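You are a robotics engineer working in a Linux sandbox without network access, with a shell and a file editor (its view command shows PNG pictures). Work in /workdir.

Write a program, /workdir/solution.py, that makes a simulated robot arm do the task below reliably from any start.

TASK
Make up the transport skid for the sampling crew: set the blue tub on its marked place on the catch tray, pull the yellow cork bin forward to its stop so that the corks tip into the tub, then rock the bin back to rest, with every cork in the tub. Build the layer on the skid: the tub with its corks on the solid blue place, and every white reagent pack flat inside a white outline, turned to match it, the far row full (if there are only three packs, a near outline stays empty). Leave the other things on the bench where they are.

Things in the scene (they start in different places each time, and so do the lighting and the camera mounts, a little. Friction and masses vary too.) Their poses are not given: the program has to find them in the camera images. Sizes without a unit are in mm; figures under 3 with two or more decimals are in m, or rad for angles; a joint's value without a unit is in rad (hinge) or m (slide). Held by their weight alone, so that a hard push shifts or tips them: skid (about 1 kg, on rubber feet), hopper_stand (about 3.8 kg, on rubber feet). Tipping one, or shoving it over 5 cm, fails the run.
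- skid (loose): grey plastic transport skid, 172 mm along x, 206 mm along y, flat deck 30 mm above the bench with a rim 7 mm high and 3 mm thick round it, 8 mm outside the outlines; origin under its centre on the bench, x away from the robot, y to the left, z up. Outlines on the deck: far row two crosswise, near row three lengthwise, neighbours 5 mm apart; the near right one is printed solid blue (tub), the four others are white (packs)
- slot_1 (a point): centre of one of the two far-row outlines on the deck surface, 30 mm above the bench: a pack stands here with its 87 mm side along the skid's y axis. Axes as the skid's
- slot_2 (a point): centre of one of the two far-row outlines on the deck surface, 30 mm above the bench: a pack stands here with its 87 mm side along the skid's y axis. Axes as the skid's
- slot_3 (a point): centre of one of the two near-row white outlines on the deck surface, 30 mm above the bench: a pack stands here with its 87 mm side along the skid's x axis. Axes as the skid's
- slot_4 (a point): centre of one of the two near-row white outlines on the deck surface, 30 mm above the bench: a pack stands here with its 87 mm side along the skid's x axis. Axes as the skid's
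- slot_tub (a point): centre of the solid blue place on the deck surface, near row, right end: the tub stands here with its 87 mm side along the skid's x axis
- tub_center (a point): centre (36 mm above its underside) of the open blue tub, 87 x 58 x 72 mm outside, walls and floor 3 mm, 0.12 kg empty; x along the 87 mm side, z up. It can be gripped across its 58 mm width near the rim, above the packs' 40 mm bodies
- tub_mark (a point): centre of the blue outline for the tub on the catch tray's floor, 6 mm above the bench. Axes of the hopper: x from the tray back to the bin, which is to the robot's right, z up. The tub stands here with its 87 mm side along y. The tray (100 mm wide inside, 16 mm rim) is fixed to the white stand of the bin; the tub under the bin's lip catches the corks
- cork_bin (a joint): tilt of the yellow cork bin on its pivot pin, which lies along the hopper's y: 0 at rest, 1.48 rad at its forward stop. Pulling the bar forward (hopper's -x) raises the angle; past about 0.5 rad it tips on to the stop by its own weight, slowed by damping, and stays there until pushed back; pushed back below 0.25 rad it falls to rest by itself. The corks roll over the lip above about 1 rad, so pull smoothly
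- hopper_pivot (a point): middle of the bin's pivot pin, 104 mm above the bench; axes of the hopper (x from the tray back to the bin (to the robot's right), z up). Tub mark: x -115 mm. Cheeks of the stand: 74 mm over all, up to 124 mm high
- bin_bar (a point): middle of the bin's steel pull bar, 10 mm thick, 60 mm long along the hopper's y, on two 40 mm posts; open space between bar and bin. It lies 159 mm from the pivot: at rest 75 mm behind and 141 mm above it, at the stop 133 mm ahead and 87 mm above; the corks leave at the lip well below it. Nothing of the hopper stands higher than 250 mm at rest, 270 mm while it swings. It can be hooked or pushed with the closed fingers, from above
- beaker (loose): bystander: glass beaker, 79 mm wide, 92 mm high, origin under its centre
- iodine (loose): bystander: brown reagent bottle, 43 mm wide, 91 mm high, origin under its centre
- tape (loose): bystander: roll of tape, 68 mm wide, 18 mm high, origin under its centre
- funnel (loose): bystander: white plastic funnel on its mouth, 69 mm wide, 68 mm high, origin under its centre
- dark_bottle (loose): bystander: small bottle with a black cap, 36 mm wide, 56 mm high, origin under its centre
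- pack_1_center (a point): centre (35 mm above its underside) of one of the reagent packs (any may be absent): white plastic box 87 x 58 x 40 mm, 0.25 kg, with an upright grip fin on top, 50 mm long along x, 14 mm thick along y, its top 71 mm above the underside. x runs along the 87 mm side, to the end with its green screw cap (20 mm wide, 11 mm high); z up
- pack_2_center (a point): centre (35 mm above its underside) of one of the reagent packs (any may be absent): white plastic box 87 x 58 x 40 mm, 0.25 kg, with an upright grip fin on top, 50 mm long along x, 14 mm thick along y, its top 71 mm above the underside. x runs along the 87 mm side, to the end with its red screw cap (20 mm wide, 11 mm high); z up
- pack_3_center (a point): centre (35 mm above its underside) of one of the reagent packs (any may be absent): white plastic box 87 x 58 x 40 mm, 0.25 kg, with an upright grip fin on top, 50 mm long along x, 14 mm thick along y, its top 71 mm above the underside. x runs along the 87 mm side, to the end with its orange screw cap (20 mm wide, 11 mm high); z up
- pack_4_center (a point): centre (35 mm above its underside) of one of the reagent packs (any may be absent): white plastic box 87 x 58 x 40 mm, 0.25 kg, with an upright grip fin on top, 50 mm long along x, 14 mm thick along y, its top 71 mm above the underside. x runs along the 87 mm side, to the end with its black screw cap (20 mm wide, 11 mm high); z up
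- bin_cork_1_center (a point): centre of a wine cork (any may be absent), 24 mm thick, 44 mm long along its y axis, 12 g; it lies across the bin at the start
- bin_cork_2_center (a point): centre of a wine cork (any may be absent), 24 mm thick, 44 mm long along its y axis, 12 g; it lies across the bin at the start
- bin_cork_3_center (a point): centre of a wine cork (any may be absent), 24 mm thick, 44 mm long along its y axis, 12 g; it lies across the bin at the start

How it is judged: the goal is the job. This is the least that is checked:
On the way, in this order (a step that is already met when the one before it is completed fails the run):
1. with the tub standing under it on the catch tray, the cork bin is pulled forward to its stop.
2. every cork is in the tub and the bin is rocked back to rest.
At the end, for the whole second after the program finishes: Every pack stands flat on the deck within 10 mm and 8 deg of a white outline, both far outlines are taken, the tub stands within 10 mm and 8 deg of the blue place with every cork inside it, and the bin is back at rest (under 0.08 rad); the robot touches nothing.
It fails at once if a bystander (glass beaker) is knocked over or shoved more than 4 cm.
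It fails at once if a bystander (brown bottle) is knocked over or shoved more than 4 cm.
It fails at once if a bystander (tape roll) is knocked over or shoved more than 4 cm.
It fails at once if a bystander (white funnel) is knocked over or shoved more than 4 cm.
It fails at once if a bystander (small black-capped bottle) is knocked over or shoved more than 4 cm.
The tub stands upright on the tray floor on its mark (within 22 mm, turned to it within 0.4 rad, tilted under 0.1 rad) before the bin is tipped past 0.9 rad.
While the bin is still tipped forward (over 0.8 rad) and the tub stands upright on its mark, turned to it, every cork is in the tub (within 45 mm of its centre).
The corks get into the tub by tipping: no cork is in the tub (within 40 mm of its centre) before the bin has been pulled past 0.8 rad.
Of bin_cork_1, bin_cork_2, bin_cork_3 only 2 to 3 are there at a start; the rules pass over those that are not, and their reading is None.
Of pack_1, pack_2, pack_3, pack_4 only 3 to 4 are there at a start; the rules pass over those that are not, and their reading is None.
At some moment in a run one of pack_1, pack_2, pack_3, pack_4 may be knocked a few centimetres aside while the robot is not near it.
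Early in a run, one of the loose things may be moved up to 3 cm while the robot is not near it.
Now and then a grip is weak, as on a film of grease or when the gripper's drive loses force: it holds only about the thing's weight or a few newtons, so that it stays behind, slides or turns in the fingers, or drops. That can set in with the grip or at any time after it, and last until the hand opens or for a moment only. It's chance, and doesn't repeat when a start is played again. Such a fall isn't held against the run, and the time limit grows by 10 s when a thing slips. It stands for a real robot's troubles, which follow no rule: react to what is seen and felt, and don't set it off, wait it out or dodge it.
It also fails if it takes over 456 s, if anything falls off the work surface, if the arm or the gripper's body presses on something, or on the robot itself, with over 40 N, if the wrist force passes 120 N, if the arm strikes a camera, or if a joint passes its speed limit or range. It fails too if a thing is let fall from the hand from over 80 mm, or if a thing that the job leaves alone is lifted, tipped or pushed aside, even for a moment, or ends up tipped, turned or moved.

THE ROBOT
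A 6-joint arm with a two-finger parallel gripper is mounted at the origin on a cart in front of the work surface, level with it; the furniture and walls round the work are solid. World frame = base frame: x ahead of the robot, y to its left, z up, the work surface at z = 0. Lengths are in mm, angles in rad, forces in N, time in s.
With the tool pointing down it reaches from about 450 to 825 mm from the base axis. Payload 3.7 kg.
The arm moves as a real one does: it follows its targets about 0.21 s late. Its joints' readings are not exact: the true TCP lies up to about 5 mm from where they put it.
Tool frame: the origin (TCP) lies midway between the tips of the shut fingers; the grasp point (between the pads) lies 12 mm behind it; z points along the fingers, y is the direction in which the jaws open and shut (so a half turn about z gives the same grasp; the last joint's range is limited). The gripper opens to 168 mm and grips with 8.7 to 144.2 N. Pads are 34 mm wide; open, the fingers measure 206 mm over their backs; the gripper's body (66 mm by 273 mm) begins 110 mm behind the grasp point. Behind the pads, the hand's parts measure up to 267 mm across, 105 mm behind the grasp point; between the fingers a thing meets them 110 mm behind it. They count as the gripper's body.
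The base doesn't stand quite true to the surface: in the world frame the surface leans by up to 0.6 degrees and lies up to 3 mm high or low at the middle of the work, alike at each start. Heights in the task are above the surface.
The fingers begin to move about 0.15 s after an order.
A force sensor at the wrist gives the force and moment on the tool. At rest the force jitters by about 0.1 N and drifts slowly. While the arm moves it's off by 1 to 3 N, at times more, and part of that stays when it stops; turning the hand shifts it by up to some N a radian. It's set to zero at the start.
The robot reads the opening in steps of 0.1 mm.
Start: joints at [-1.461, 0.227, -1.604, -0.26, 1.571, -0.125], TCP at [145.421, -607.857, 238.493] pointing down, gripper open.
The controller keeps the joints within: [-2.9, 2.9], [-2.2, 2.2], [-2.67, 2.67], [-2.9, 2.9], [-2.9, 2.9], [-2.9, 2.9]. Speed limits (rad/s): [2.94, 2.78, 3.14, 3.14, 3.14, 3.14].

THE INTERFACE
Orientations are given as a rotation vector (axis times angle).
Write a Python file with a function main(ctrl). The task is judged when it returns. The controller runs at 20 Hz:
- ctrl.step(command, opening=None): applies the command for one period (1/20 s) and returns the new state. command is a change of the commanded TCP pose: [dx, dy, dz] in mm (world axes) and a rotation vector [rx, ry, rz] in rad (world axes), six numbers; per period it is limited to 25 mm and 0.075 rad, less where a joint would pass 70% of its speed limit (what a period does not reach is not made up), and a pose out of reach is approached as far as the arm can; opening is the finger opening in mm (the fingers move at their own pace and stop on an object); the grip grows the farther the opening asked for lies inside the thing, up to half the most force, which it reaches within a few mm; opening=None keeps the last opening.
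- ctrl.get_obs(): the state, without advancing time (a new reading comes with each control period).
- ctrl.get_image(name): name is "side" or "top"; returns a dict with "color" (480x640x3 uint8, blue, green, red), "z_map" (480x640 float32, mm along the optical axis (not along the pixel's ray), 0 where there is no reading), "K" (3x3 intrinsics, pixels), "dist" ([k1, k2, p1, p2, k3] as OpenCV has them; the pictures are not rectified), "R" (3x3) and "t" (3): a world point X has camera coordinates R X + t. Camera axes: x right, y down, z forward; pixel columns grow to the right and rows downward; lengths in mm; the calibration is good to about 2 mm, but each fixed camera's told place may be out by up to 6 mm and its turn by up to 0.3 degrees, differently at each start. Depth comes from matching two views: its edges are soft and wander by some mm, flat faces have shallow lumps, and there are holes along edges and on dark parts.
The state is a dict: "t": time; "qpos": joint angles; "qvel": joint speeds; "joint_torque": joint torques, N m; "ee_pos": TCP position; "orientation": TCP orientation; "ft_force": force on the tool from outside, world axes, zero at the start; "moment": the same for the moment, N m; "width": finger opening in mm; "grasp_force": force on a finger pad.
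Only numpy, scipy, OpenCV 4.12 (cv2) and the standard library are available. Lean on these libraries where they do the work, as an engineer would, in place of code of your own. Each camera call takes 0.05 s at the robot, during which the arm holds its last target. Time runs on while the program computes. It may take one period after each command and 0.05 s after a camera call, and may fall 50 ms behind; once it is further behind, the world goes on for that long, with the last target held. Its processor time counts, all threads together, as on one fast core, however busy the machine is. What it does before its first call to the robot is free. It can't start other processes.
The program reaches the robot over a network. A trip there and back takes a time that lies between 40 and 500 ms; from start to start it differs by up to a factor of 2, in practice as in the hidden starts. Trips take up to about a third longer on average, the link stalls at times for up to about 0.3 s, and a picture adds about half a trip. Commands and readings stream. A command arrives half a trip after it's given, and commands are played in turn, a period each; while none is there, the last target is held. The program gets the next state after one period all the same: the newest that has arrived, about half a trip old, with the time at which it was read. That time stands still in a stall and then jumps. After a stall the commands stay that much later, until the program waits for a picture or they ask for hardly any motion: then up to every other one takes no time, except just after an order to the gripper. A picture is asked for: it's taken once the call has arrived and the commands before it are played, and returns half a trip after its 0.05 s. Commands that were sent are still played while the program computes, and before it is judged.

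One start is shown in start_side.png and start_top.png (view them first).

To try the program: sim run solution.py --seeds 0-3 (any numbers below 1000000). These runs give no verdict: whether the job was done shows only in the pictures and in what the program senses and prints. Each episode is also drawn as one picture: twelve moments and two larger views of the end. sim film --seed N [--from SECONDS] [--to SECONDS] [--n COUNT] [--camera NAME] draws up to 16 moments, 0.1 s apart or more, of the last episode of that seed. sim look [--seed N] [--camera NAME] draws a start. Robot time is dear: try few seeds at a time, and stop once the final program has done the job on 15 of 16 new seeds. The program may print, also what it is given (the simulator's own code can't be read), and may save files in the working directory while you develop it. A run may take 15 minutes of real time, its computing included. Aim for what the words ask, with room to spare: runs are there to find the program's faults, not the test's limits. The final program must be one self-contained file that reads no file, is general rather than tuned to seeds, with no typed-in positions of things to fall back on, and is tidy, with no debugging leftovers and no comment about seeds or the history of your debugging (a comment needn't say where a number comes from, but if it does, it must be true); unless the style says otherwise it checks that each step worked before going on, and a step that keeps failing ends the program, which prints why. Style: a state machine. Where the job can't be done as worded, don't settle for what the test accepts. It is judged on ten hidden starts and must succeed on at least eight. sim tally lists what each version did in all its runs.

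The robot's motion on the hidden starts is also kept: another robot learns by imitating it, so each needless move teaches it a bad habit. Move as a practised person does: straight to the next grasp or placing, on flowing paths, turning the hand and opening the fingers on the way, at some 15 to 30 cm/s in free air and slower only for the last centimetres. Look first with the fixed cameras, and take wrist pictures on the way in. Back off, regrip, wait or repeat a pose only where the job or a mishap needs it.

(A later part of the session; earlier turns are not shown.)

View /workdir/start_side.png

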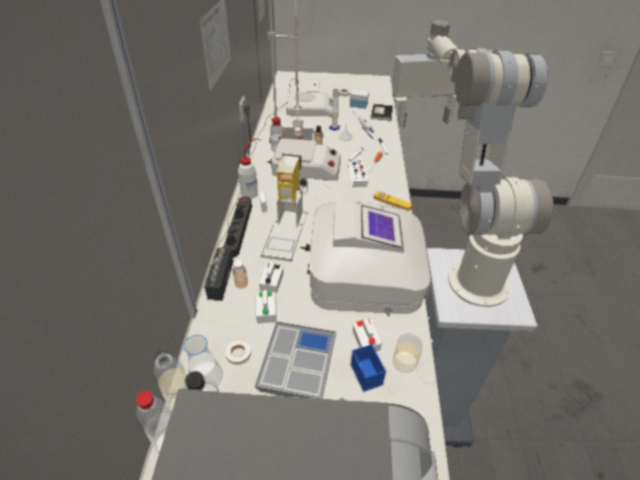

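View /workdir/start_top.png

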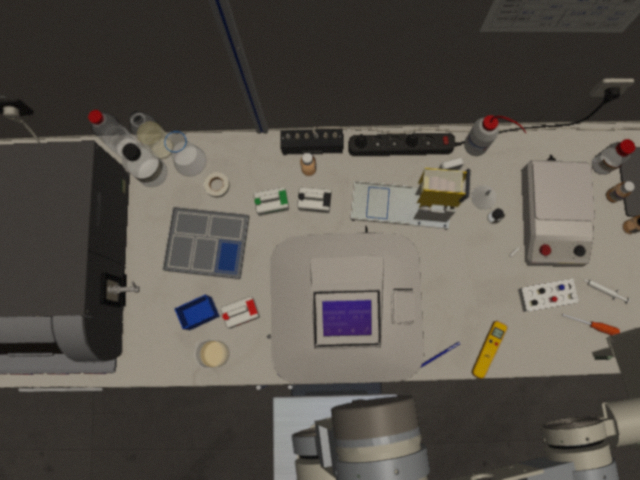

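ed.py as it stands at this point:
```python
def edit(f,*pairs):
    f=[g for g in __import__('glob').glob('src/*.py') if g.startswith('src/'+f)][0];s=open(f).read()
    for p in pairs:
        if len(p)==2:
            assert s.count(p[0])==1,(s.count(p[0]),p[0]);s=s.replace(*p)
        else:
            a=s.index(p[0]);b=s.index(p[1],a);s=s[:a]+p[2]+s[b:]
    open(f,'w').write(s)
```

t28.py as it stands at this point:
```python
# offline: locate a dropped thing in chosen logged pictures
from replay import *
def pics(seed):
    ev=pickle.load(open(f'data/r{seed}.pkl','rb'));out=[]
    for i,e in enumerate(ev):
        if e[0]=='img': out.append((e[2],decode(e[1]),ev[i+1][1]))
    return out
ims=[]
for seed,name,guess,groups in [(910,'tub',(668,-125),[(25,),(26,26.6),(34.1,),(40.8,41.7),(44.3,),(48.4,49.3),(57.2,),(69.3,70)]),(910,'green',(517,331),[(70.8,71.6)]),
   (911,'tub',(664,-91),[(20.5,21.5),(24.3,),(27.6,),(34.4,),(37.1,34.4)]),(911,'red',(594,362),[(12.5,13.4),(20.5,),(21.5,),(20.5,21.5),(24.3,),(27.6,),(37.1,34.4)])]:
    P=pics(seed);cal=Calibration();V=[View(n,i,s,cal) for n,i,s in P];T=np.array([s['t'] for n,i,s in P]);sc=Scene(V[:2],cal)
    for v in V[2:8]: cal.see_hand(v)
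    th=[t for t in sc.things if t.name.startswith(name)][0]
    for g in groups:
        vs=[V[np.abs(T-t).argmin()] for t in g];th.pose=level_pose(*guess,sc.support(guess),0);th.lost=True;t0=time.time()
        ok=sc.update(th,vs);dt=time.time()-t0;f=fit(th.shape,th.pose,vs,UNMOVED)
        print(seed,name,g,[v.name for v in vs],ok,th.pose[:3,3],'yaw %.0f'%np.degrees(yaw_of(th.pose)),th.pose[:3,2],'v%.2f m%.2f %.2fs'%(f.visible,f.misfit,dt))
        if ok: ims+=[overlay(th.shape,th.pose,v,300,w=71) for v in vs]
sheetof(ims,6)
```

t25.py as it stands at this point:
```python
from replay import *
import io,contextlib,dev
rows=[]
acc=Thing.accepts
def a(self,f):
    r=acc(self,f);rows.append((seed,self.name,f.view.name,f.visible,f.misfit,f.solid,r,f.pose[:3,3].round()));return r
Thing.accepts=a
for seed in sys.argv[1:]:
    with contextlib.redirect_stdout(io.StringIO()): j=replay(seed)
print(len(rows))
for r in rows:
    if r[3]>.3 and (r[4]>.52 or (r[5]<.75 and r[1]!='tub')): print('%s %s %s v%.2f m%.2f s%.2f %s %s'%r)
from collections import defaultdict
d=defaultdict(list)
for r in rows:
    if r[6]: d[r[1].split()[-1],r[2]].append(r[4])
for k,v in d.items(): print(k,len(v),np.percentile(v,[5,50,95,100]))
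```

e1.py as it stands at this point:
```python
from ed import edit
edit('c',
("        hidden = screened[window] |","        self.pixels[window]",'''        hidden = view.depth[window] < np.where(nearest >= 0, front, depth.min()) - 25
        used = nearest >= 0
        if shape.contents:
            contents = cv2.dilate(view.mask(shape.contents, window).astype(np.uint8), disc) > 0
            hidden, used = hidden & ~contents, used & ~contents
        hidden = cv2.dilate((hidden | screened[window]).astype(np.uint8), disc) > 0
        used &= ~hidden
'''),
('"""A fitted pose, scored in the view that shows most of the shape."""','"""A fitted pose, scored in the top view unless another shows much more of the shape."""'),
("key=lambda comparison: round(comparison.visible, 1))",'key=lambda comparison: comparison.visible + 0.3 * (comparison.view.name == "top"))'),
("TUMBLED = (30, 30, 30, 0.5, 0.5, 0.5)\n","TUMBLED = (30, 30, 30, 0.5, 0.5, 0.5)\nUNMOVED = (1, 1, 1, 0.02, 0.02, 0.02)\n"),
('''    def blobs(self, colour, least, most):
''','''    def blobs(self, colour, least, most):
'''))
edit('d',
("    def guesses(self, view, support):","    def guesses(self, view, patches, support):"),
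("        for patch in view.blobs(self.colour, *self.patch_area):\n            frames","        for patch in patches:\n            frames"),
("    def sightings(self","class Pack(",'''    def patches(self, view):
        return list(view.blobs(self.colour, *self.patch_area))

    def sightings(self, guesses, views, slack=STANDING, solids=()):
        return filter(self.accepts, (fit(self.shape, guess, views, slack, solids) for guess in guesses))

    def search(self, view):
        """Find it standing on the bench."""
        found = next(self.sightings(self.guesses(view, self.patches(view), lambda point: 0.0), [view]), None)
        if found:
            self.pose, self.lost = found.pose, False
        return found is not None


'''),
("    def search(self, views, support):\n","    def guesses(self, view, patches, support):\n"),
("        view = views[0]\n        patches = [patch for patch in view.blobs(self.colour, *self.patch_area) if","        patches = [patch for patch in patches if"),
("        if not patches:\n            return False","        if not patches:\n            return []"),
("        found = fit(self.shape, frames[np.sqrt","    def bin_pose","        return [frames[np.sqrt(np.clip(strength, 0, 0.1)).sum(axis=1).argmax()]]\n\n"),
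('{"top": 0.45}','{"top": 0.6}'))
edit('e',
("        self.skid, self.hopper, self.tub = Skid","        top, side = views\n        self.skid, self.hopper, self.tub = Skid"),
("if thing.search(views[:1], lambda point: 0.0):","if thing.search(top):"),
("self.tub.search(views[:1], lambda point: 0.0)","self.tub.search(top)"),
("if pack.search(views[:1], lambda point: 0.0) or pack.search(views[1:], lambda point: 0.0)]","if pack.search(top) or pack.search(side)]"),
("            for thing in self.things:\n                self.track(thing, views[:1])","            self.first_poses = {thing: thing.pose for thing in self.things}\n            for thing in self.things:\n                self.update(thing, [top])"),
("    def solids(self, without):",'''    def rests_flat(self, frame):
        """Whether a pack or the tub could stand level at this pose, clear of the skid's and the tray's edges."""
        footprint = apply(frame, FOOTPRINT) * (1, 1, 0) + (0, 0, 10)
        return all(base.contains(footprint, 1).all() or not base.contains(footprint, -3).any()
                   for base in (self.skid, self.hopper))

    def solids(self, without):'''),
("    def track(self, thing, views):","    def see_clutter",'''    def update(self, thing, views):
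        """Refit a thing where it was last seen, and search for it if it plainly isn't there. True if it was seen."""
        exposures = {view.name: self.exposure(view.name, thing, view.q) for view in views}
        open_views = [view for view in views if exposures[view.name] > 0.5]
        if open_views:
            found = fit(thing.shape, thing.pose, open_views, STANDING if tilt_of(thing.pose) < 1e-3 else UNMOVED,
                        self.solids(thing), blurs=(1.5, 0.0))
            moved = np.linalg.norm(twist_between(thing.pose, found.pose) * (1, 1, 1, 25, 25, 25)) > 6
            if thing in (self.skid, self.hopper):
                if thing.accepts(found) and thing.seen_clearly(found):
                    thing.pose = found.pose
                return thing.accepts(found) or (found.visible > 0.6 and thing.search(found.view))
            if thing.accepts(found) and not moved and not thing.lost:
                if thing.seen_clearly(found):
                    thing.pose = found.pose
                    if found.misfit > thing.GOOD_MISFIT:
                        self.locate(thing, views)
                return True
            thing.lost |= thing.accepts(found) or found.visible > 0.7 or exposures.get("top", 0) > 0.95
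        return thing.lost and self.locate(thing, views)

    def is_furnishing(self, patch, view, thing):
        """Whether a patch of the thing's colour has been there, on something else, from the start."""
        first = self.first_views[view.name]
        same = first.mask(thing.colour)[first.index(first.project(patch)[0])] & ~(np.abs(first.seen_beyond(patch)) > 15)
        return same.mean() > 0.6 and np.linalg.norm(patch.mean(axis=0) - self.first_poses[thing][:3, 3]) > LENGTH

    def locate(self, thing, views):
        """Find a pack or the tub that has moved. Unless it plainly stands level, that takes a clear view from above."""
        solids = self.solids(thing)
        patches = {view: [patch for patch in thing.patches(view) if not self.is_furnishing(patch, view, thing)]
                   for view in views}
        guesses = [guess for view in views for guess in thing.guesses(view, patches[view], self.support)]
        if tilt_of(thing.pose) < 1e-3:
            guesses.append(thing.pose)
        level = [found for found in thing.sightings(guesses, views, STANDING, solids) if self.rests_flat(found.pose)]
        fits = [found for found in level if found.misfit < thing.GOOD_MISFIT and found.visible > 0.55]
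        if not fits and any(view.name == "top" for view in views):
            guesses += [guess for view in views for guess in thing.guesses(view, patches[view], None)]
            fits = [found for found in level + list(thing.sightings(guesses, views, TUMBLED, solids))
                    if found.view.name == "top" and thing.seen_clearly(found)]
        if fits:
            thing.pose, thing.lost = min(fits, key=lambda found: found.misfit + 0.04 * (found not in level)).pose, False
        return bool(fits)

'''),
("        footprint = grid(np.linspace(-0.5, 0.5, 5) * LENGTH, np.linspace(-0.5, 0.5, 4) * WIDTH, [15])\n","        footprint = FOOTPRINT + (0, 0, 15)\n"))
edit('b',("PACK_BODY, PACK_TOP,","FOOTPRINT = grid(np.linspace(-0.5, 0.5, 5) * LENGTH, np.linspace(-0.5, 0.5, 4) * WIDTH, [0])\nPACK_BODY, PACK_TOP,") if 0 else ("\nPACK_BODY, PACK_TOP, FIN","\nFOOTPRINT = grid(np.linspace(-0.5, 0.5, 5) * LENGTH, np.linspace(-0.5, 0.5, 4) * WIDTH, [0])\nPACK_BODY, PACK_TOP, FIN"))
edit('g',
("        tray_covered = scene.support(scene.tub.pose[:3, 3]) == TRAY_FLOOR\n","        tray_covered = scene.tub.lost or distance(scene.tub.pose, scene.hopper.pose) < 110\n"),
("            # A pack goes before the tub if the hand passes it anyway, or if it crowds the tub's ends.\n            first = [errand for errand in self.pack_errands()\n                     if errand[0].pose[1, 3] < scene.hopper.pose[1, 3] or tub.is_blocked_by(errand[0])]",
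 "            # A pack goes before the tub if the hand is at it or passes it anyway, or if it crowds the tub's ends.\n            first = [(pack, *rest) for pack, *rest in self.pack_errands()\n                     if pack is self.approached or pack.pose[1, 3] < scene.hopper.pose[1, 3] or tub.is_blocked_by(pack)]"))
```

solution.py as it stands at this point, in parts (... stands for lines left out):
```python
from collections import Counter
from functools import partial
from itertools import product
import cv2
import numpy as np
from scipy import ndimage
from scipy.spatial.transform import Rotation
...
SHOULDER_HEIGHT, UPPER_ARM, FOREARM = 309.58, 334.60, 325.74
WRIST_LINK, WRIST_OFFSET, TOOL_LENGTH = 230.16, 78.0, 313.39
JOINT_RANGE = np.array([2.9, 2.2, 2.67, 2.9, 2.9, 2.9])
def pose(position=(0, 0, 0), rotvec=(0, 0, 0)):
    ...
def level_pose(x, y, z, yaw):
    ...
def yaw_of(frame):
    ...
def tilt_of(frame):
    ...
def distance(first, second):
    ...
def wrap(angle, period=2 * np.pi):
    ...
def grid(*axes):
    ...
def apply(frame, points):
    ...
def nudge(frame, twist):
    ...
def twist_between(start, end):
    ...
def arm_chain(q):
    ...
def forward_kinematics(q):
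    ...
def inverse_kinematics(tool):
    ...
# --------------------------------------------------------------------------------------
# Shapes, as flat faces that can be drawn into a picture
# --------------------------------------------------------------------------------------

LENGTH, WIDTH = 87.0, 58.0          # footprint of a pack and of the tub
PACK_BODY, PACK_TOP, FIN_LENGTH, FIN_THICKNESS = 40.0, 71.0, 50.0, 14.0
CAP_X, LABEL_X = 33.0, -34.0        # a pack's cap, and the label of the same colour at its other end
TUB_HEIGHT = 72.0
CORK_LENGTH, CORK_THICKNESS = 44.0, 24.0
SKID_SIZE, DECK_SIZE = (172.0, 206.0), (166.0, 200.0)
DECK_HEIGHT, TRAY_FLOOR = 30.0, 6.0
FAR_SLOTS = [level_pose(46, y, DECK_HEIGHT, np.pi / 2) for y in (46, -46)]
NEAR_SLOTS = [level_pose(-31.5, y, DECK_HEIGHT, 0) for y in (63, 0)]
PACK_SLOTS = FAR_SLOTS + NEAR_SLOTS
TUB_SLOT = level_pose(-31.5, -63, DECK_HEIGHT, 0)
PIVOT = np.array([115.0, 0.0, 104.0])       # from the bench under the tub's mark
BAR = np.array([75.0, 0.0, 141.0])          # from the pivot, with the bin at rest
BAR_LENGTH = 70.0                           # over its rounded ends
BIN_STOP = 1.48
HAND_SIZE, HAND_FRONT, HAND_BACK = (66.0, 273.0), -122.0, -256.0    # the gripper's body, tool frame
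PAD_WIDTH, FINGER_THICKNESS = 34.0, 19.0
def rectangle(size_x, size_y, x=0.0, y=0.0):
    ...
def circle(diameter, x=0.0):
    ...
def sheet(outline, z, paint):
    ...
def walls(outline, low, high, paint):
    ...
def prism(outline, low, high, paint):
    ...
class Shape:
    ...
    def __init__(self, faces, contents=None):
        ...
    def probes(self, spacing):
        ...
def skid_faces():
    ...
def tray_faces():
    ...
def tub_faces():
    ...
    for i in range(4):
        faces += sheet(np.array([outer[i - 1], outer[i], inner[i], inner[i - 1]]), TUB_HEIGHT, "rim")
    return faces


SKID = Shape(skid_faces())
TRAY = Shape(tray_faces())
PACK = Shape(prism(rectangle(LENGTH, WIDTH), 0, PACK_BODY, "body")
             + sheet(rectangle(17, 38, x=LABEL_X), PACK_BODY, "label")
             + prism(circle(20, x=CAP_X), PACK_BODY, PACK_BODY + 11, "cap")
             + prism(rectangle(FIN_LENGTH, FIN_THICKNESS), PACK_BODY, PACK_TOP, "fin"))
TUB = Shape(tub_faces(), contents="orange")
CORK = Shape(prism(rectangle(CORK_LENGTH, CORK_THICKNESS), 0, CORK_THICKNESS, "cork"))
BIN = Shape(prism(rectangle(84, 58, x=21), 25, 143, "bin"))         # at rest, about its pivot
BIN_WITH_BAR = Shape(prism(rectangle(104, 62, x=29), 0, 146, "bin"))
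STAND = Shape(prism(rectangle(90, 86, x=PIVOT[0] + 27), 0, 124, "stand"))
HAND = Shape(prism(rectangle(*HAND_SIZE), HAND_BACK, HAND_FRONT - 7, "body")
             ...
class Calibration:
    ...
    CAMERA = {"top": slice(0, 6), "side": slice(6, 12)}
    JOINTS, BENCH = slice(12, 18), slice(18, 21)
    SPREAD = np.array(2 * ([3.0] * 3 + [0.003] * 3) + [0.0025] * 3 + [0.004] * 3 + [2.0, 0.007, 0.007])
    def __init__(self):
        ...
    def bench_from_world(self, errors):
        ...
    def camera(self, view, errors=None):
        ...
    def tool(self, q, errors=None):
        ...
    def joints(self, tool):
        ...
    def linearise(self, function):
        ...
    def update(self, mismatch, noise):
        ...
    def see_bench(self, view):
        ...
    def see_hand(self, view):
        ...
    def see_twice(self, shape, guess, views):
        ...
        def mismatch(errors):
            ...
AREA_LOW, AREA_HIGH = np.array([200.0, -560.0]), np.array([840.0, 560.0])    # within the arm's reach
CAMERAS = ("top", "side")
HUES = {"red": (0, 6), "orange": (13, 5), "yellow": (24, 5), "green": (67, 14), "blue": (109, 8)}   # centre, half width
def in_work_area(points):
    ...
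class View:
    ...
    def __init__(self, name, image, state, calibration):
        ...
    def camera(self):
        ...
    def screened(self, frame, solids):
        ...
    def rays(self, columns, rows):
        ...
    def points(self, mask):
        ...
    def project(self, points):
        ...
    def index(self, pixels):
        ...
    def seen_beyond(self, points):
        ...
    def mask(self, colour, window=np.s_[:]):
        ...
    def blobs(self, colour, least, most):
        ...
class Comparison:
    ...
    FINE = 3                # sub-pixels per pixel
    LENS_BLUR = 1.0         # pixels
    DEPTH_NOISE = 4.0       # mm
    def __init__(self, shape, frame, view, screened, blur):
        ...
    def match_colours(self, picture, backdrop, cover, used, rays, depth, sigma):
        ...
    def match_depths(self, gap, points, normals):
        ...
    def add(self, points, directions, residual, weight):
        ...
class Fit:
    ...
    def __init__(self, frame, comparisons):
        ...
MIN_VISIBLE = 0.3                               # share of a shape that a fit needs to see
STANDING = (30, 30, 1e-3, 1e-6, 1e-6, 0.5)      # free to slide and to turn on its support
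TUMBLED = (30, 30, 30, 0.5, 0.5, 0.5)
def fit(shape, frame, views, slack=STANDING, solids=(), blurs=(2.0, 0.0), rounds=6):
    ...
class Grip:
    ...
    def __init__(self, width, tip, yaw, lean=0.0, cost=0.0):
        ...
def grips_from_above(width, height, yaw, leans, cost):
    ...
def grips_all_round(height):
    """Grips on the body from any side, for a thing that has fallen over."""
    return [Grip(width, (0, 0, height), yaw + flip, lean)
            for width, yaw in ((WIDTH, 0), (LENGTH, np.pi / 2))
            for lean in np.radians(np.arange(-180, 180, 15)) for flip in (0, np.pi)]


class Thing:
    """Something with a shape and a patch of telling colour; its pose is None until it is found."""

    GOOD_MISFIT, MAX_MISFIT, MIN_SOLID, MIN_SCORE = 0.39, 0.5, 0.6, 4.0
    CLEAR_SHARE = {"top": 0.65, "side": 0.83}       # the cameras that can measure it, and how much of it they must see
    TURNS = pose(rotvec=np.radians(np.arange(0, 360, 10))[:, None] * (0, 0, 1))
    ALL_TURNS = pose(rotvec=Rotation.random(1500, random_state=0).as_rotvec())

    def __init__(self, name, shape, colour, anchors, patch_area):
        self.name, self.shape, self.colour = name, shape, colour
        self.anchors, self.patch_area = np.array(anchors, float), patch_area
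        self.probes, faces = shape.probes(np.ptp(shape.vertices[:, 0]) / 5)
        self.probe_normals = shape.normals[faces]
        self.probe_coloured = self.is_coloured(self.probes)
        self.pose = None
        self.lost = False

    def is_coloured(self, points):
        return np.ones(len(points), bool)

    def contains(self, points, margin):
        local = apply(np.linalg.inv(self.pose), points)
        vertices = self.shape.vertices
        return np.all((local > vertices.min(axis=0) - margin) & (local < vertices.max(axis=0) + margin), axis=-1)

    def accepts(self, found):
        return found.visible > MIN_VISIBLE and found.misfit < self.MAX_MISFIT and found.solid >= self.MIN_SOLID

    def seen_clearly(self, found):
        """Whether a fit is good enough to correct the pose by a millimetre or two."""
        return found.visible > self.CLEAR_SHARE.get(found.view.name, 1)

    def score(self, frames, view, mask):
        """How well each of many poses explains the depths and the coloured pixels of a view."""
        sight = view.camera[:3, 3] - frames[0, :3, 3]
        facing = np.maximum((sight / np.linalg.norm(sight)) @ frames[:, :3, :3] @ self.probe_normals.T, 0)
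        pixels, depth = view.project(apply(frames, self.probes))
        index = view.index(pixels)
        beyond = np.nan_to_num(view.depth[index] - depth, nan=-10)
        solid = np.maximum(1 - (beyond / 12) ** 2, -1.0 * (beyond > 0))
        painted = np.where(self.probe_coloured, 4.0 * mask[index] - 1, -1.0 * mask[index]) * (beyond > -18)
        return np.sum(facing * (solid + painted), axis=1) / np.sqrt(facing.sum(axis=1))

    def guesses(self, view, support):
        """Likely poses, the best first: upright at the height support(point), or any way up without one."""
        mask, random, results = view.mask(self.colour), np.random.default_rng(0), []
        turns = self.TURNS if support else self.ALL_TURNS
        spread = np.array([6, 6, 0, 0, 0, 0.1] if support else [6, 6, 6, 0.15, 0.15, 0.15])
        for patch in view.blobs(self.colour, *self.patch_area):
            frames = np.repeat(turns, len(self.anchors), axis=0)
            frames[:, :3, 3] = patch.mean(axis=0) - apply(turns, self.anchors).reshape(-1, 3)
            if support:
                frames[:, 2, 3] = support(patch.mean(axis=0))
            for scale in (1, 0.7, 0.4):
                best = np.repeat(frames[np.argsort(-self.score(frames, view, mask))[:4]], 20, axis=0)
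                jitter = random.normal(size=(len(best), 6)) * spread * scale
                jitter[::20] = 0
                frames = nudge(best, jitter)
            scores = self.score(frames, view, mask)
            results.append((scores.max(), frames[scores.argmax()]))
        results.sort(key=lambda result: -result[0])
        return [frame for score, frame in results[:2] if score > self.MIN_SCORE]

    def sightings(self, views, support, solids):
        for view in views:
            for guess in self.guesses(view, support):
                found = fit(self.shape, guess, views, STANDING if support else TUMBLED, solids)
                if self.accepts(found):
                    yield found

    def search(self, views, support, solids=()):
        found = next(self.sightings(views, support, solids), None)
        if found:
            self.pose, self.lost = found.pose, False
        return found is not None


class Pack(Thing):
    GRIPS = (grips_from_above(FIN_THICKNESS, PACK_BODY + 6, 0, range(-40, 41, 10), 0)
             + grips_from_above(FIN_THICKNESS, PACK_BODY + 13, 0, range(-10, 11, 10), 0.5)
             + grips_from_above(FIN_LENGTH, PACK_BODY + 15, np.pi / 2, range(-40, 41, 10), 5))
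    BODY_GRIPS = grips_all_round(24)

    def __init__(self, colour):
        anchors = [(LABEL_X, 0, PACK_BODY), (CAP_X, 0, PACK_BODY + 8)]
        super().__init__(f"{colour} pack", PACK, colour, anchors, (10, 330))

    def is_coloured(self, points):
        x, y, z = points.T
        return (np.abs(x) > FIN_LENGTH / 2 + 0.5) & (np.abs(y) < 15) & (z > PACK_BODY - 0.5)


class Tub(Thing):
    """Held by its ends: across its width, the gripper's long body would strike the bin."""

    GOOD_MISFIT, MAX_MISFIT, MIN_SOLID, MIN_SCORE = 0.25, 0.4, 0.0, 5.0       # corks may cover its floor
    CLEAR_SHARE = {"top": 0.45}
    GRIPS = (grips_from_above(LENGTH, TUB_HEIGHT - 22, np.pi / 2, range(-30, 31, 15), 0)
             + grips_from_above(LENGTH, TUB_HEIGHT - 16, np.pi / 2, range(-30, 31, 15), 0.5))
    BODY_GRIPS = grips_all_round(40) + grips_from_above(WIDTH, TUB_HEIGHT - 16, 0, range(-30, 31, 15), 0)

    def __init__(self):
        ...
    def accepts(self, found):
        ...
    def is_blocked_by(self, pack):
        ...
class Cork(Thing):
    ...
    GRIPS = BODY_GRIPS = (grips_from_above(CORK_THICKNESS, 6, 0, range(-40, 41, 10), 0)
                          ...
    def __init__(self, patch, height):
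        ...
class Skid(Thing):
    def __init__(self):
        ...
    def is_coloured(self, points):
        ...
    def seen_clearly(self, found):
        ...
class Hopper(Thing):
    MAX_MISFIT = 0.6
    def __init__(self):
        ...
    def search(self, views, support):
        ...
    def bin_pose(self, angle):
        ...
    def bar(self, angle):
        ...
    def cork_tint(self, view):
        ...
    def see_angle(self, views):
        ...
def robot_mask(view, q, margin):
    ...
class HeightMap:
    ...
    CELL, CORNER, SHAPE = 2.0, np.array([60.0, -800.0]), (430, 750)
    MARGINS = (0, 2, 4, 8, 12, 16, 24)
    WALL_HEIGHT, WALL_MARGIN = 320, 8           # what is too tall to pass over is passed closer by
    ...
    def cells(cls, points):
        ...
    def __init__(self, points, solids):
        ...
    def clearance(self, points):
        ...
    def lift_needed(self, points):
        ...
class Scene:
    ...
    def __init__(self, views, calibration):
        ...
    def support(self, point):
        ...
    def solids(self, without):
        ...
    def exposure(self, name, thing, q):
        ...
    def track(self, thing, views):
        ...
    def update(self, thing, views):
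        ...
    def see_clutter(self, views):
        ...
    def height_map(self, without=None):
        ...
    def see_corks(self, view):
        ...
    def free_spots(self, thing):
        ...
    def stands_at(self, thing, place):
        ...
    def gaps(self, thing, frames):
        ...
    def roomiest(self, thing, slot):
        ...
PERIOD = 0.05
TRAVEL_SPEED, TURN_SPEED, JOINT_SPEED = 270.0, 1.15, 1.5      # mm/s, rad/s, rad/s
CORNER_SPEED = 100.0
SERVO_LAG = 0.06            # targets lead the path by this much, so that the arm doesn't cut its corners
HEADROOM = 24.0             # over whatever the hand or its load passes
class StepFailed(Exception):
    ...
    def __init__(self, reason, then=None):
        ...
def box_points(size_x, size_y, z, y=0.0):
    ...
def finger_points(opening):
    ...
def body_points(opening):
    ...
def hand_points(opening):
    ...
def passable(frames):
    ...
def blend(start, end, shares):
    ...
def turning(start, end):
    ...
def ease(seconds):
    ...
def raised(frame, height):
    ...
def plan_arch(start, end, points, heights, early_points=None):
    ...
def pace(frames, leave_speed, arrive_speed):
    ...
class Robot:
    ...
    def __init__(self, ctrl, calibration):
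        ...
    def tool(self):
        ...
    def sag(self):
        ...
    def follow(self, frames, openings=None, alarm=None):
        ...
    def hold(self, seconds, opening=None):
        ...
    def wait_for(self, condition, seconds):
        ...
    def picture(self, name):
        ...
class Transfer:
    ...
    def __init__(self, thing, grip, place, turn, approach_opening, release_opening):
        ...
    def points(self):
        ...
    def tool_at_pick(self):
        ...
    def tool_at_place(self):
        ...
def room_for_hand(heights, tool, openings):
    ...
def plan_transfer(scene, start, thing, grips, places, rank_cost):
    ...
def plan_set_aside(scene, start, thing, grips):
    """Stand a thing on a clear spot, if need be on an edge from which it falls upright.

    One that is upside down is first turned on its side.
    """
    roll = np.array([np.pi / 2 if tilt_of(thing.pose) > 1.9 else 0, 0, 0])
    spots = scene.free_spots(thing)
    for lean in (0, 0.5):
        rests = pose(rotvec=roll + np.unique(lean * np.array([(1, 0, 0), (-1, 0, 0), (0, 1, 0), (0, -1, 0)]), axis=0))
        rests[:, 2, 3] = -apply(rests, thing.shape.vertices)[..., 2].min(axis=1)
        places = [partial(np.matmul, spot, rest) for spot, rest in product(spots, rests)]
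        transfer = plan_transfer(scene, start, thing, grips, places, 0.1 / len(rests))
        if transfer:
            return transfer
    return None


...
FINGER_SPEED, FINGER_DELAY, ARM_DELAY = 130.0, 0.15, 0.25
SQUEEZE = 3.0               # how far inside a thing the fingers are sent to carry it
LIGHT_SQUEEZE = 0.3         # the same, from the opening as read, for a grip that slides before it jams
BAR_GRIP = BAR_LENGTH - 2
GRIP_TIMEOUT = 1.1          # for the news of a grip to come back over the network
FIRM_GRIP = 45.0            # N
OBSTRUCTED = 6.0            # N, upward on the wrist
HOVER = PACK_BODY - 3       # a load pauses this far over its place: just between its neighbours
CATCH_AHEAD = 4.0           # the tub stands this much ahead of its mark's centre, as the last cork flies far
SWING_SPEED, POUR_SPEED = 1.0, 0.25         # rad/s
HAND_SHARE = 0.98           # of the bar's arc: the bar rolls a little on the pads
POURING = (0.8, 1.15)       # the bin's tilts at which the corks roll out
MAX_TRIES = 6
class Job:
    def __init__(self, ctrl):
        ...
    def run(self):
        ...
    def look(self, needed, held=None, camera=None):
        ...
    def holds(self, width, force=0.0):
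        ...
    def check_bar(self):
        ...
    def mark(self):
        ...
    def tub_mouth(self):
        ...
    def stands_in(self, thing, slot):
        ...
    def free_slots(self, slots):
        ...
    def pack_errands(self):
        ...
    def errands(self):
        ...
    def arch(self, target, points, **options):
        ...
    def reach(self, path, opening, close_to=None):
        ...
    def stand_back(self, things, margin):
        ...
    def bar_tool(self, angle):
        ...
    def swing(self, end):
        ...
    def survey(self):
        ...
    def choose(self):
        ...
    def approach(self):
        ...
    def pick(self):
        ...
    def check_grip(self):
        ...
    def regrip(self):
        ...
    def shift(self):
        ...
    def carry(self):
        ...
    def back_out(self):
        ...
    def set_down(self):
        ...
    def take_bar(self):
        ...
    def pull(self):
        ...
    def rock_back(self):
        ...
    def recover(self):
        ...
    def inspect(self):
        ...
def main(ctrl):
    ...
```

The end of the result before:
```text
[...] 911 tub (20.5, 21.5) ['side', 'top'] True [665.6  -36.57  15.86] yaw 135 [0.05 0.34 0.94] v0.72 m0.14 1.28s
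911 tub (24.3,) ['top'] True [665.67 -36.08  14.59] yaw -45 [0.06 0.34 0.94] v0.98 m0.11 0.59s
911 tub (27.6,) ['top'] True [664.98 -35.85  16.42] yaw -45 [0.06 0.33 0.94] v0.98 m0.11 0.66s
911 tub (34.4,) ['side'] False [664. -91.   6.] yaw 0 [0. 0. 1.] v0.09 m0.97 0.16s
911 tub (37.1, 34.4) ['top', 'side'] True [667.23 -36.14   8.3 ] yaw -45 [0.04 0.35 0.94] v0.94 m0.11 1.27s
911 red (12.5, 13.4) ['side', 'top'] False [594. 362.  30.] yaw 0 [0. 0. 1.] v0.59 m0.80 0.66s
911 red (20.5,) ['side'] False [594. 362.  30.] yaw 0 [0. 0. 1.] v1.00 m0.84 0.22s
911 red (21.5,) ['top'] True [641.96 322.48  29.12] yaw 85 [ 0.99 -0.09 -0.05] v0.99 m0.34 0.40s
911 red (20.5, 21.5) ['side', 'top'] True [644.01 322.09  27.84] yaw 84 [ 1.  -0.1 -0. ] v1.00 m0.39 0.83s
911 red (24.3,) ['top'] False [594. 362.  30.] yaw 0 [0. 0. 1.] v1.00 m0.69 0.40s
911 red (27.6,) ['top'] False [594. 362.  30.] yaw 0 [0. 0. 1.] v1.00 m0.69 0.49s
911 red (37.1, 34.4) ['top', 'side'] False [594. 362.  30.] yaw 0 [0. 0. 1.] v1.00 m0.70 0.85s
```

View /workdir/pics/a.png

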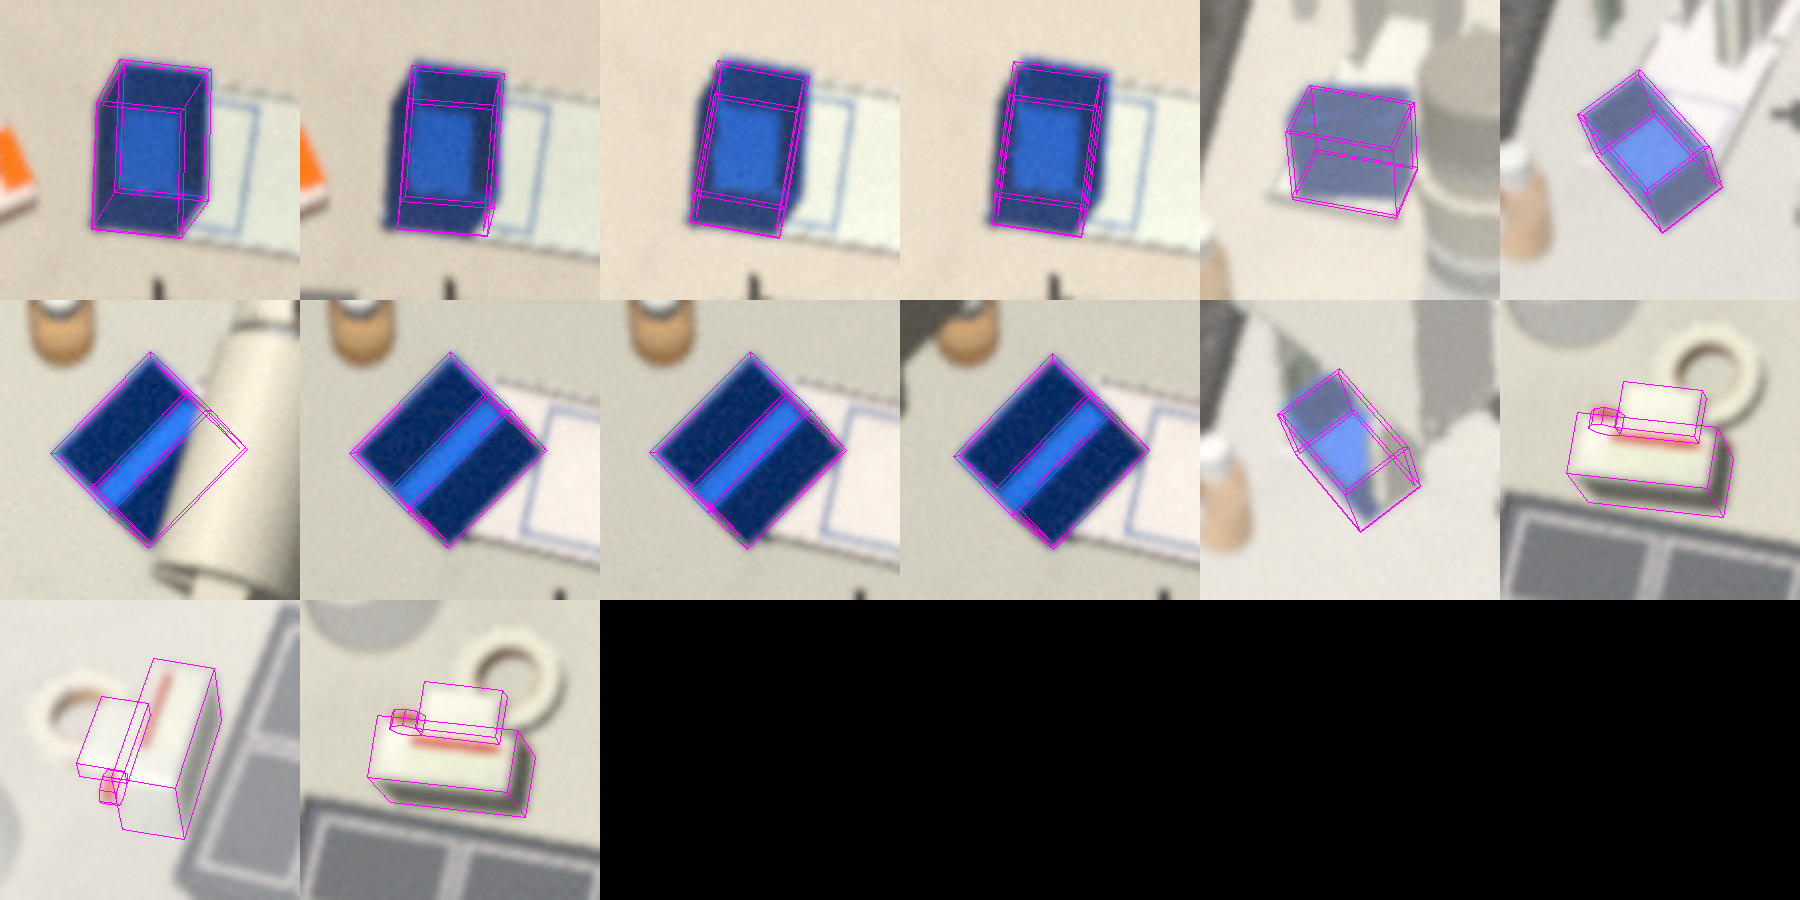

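```bash
cd /workdir && cat > e1.py <<'E'
from ed import edit
edit('b',
("PACK = Shape(prism(rectangle(LENGTH, WIDTH), 0, PACK_BODY, \"body\")\n","PACK = Shape(prism(rectangle(LENGTH, WIDTH), 0, PACK_BODY, \"body\")\n             + walls(rectangle(FIN_LENGTH + 4, WIDTH), STRIPE_Z - 2, STRIPE_Z + 2, \"stripe\")[::2]\n"),
("TUB_HEIGHT = 72.0\n","STRIPE_Z = 33.0                     # the stripe of that colour on its long sides\nTUB_HEIGHT = 72.0\n"))
edit('d',
("    ALL_TURNS = pose(rotvec=Rotation.random(1500, random_state=0).as_rotvec())\n",
 "    ALL_TURNS = np.vstack([pose(rotvec=Rotation.random(800, random_state=0).as_rotvec()),\n                           *TURNS @ pose(rotvec=np.pi / 2 * SIDEWAYS)[:, None]])\n"),
("(CAP_X, 0, PACK_BODY + 8)]","(CAP_X, 0, PACK_BODY + 8),\n                   (0, WIDTH / 2, STRIPE_Z), (0, -WIDTH / 2, STRIPE_Z)]"),
("= 0.25, 0.4, 0.0, 5.0","= 0.2, 0.4, 0.0, 5.0"))
edit('a',("\n\ndef pose(","SIDEWAYS = np.array([(1, 0, 0), (-1, 0, 0), (0, 1, 0), (0, -1, 0)])\n\n\ndef pose("))
edit('g',("lean * np.array([(1, 0, 0), (-1, 0, 0), (0, 1, 0), (0, -1, 0)])","lean * SIDEWAYS"))
edit('e',("                    if found.misfit > thing.GOOD_MISFIT:","                    if found.misfit > thing.GOOD_MISFIT + 0.06:"))
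E
python3 e1.py; python3 t28.py; python3 t25.py 4 5 6 7 8 9 10 11 | uniq
```

View /workdir/pics/a.png

```text
910 tub (25,) ['side'] False [ 668. -125.    6.] yaw 0 [0. 0. 1.] v0.30 m0.61 0.25s
910 tub (26, 26.6) ['side', 'top'] False [ 668. -125.    6.] yaw 0 [0. 0. 1.] v0.35 m0.68 0.70s
910 tub (34.1,) ['top'] True [660.72 -84.64  18.35] yaw -4 [ 0.08 -0.18  0.98] v1.00 m0.10 0.60s
910 tub (40.8, 41.7) ['side', 'top'] False [ 668. -125.    6.] yaw 0 [0. 0. 1.] v0.39 m0.86 0.73s
910 tub (44.3,) ['top'] True [660.54 -85.54  17.66] yaw 175 [ 0.07 -0.17  0.98] v1.00 m0.11 0.62s
910 tub (48.4, 49.3) ['side', 'top'] False [ 668. -125.    6.] yaw 0 [0. 0. 1.] v0.41 m0.90 0.65s
910 tub (57.2,) ['top'] True [659.13 -86.42  19.73] yaw -7 [ 0.06 -0.16  0.98] v1.00 m0.11 0.52s
910 tub (69.3, 70) ['top', 'side'] True [659.97 -86.5   16.5 ] yaw 174 [ 0.07 -0.17  0.98] v0.97 m0.11 1.35s
910 green (70.8, 71.6) ['top', 'side'] False [517. 331.  30.] yaw 0 [0. 0. 1.] v0.26 m0.88 0.28s
911 tub (20.5, 21.5) ['side', 'top'] True [665.6  -36.57  15.86] yaw 135 [0.05 0.34 0.94] v0.72 m0.14 1.15s
911 tub (24.3,) ['top'] True [665.67 -36.08  14.59] yaw -45 [0.06 0.34 0.94] v0.98 m0.11 0.50s
911 tub (27.6,) ['top'] True [664.98 -35.85  16.42] yaw -45 [0.06 0.33 0.94] v0.98 m0.11 0.67s
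911 tub (34.4,) ['side'] False [664. -91.   6.] yaw 0 [0. 0. 1.] v0.09 m0.97 0.15s
911 tub (37.1, 34.4) ['top', 'side'] True [667.23 -36.14   8.3 ] yaw -45 [0.04 0.35 0.94] v0.94 m0.11 1.26s
911 red (12.5, 13.4) ['side', 'top'] False [594. 362.  30.] yaw 0 [0. 0. 1.] v0.59 m0.79 0.79s
911 red (20.5,) ['side'] False [594. 362.  30.] yaw 0 [0. 0. 1.] v1.00 m0.84 0.26s
911 red (21.5,) ['top'] True [642.24 322.43  28.94] yaw 85 [ 0.99 -0.09 -0.04] v0.99 m0.35 0.51s
911 red (20.5, 21.5) ['side', 'top'] True [643.87 322.2   27.95] yaw 84 [ 0.99 -0.1  -0.01] v0.99 m0.39 1.20s
911 red (24.3,) ['top'] True [642.63 322.2   28.98] yaw 84 [ 1.   -0.1  -0.03] v0.99 m0.36 0.54s
911 red (27.6,) ['top'] False [594. 362.  30.] yaw 0 [0. 0. 1.] v1.00 m0.69 0.45s
911 red (37.1, 34.4) ['top', 'side'] False [594. 362.  30.] yaw 0 [0. 0. 1.] v1.00 m0.70 0.87s
786
5 black pack top v0.95 m0.80 s0.57 False [651.  63.  -0.]
5 black pack top v0.95 m0.79 s0.54 False [650.  65.  -0.]
6 green pack top v1.00 m0.93 s0.28 False [366. 344.  -0.]
6 red pack top v0.82 m0.25 s0.74 True [595. 270.  30.]
7 red pack top v0.81 m0.84 s0.26 False [587. 377.  30.]
7 red pack top v0.81 m0.84 s0.27 False [586. 375.  30.]
7 green pack top v0.61 m0.54 s0.80 False [366. 349.  -0.]
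8 orange pack side v0.73 m0.84 s0.40 False [692. 152.  -0.]
8 orange pack side v0.74 m0.67 s0.29 False [694. 140.  -0.]
8 skid top v0.41 m0.54 s0.97 False [547. 335.   0.]
8 green pack top v0.96 m0.64 s0.66 False [653.  60.  -0.]
8 green pack top v0.96 m0.64 s0.68 False [653.  60.  -0.]
9 black pack top v0.90 m0.96 s0.21 False [652.  36.  -0.]
9 black pack top v0.91 m0.94 s0.24 False [656.  33.  -0.]
11 black pack side v0.88 m0.95 s0.39 False [371. 321.  -0.]
11 black pack side v0.88 m0.95 s0.39 False [372. 322.  -0.]
('skid', 'top') 68 [0.17 0.21 0.35 0.42]
('hopper', 'top') 78 [0.17 0.27 0.37 0.37]
('tub', 'top') 72 [0.12 0.16 0.22 0.25]
('pack', 'top') 196 [0.18 0.21 0.27 0.34]
('skid', 'side') 98 [0.16 0.18 0.23 0.25]
('pack', 'side') 185 [0.22 0.27 0.37 0.41]
('tub', 'side') 32 [0.12 0.16 0.27 0.29]
('hopper', 'side') 10 [0.2  0.3  0.36 0.36]
```

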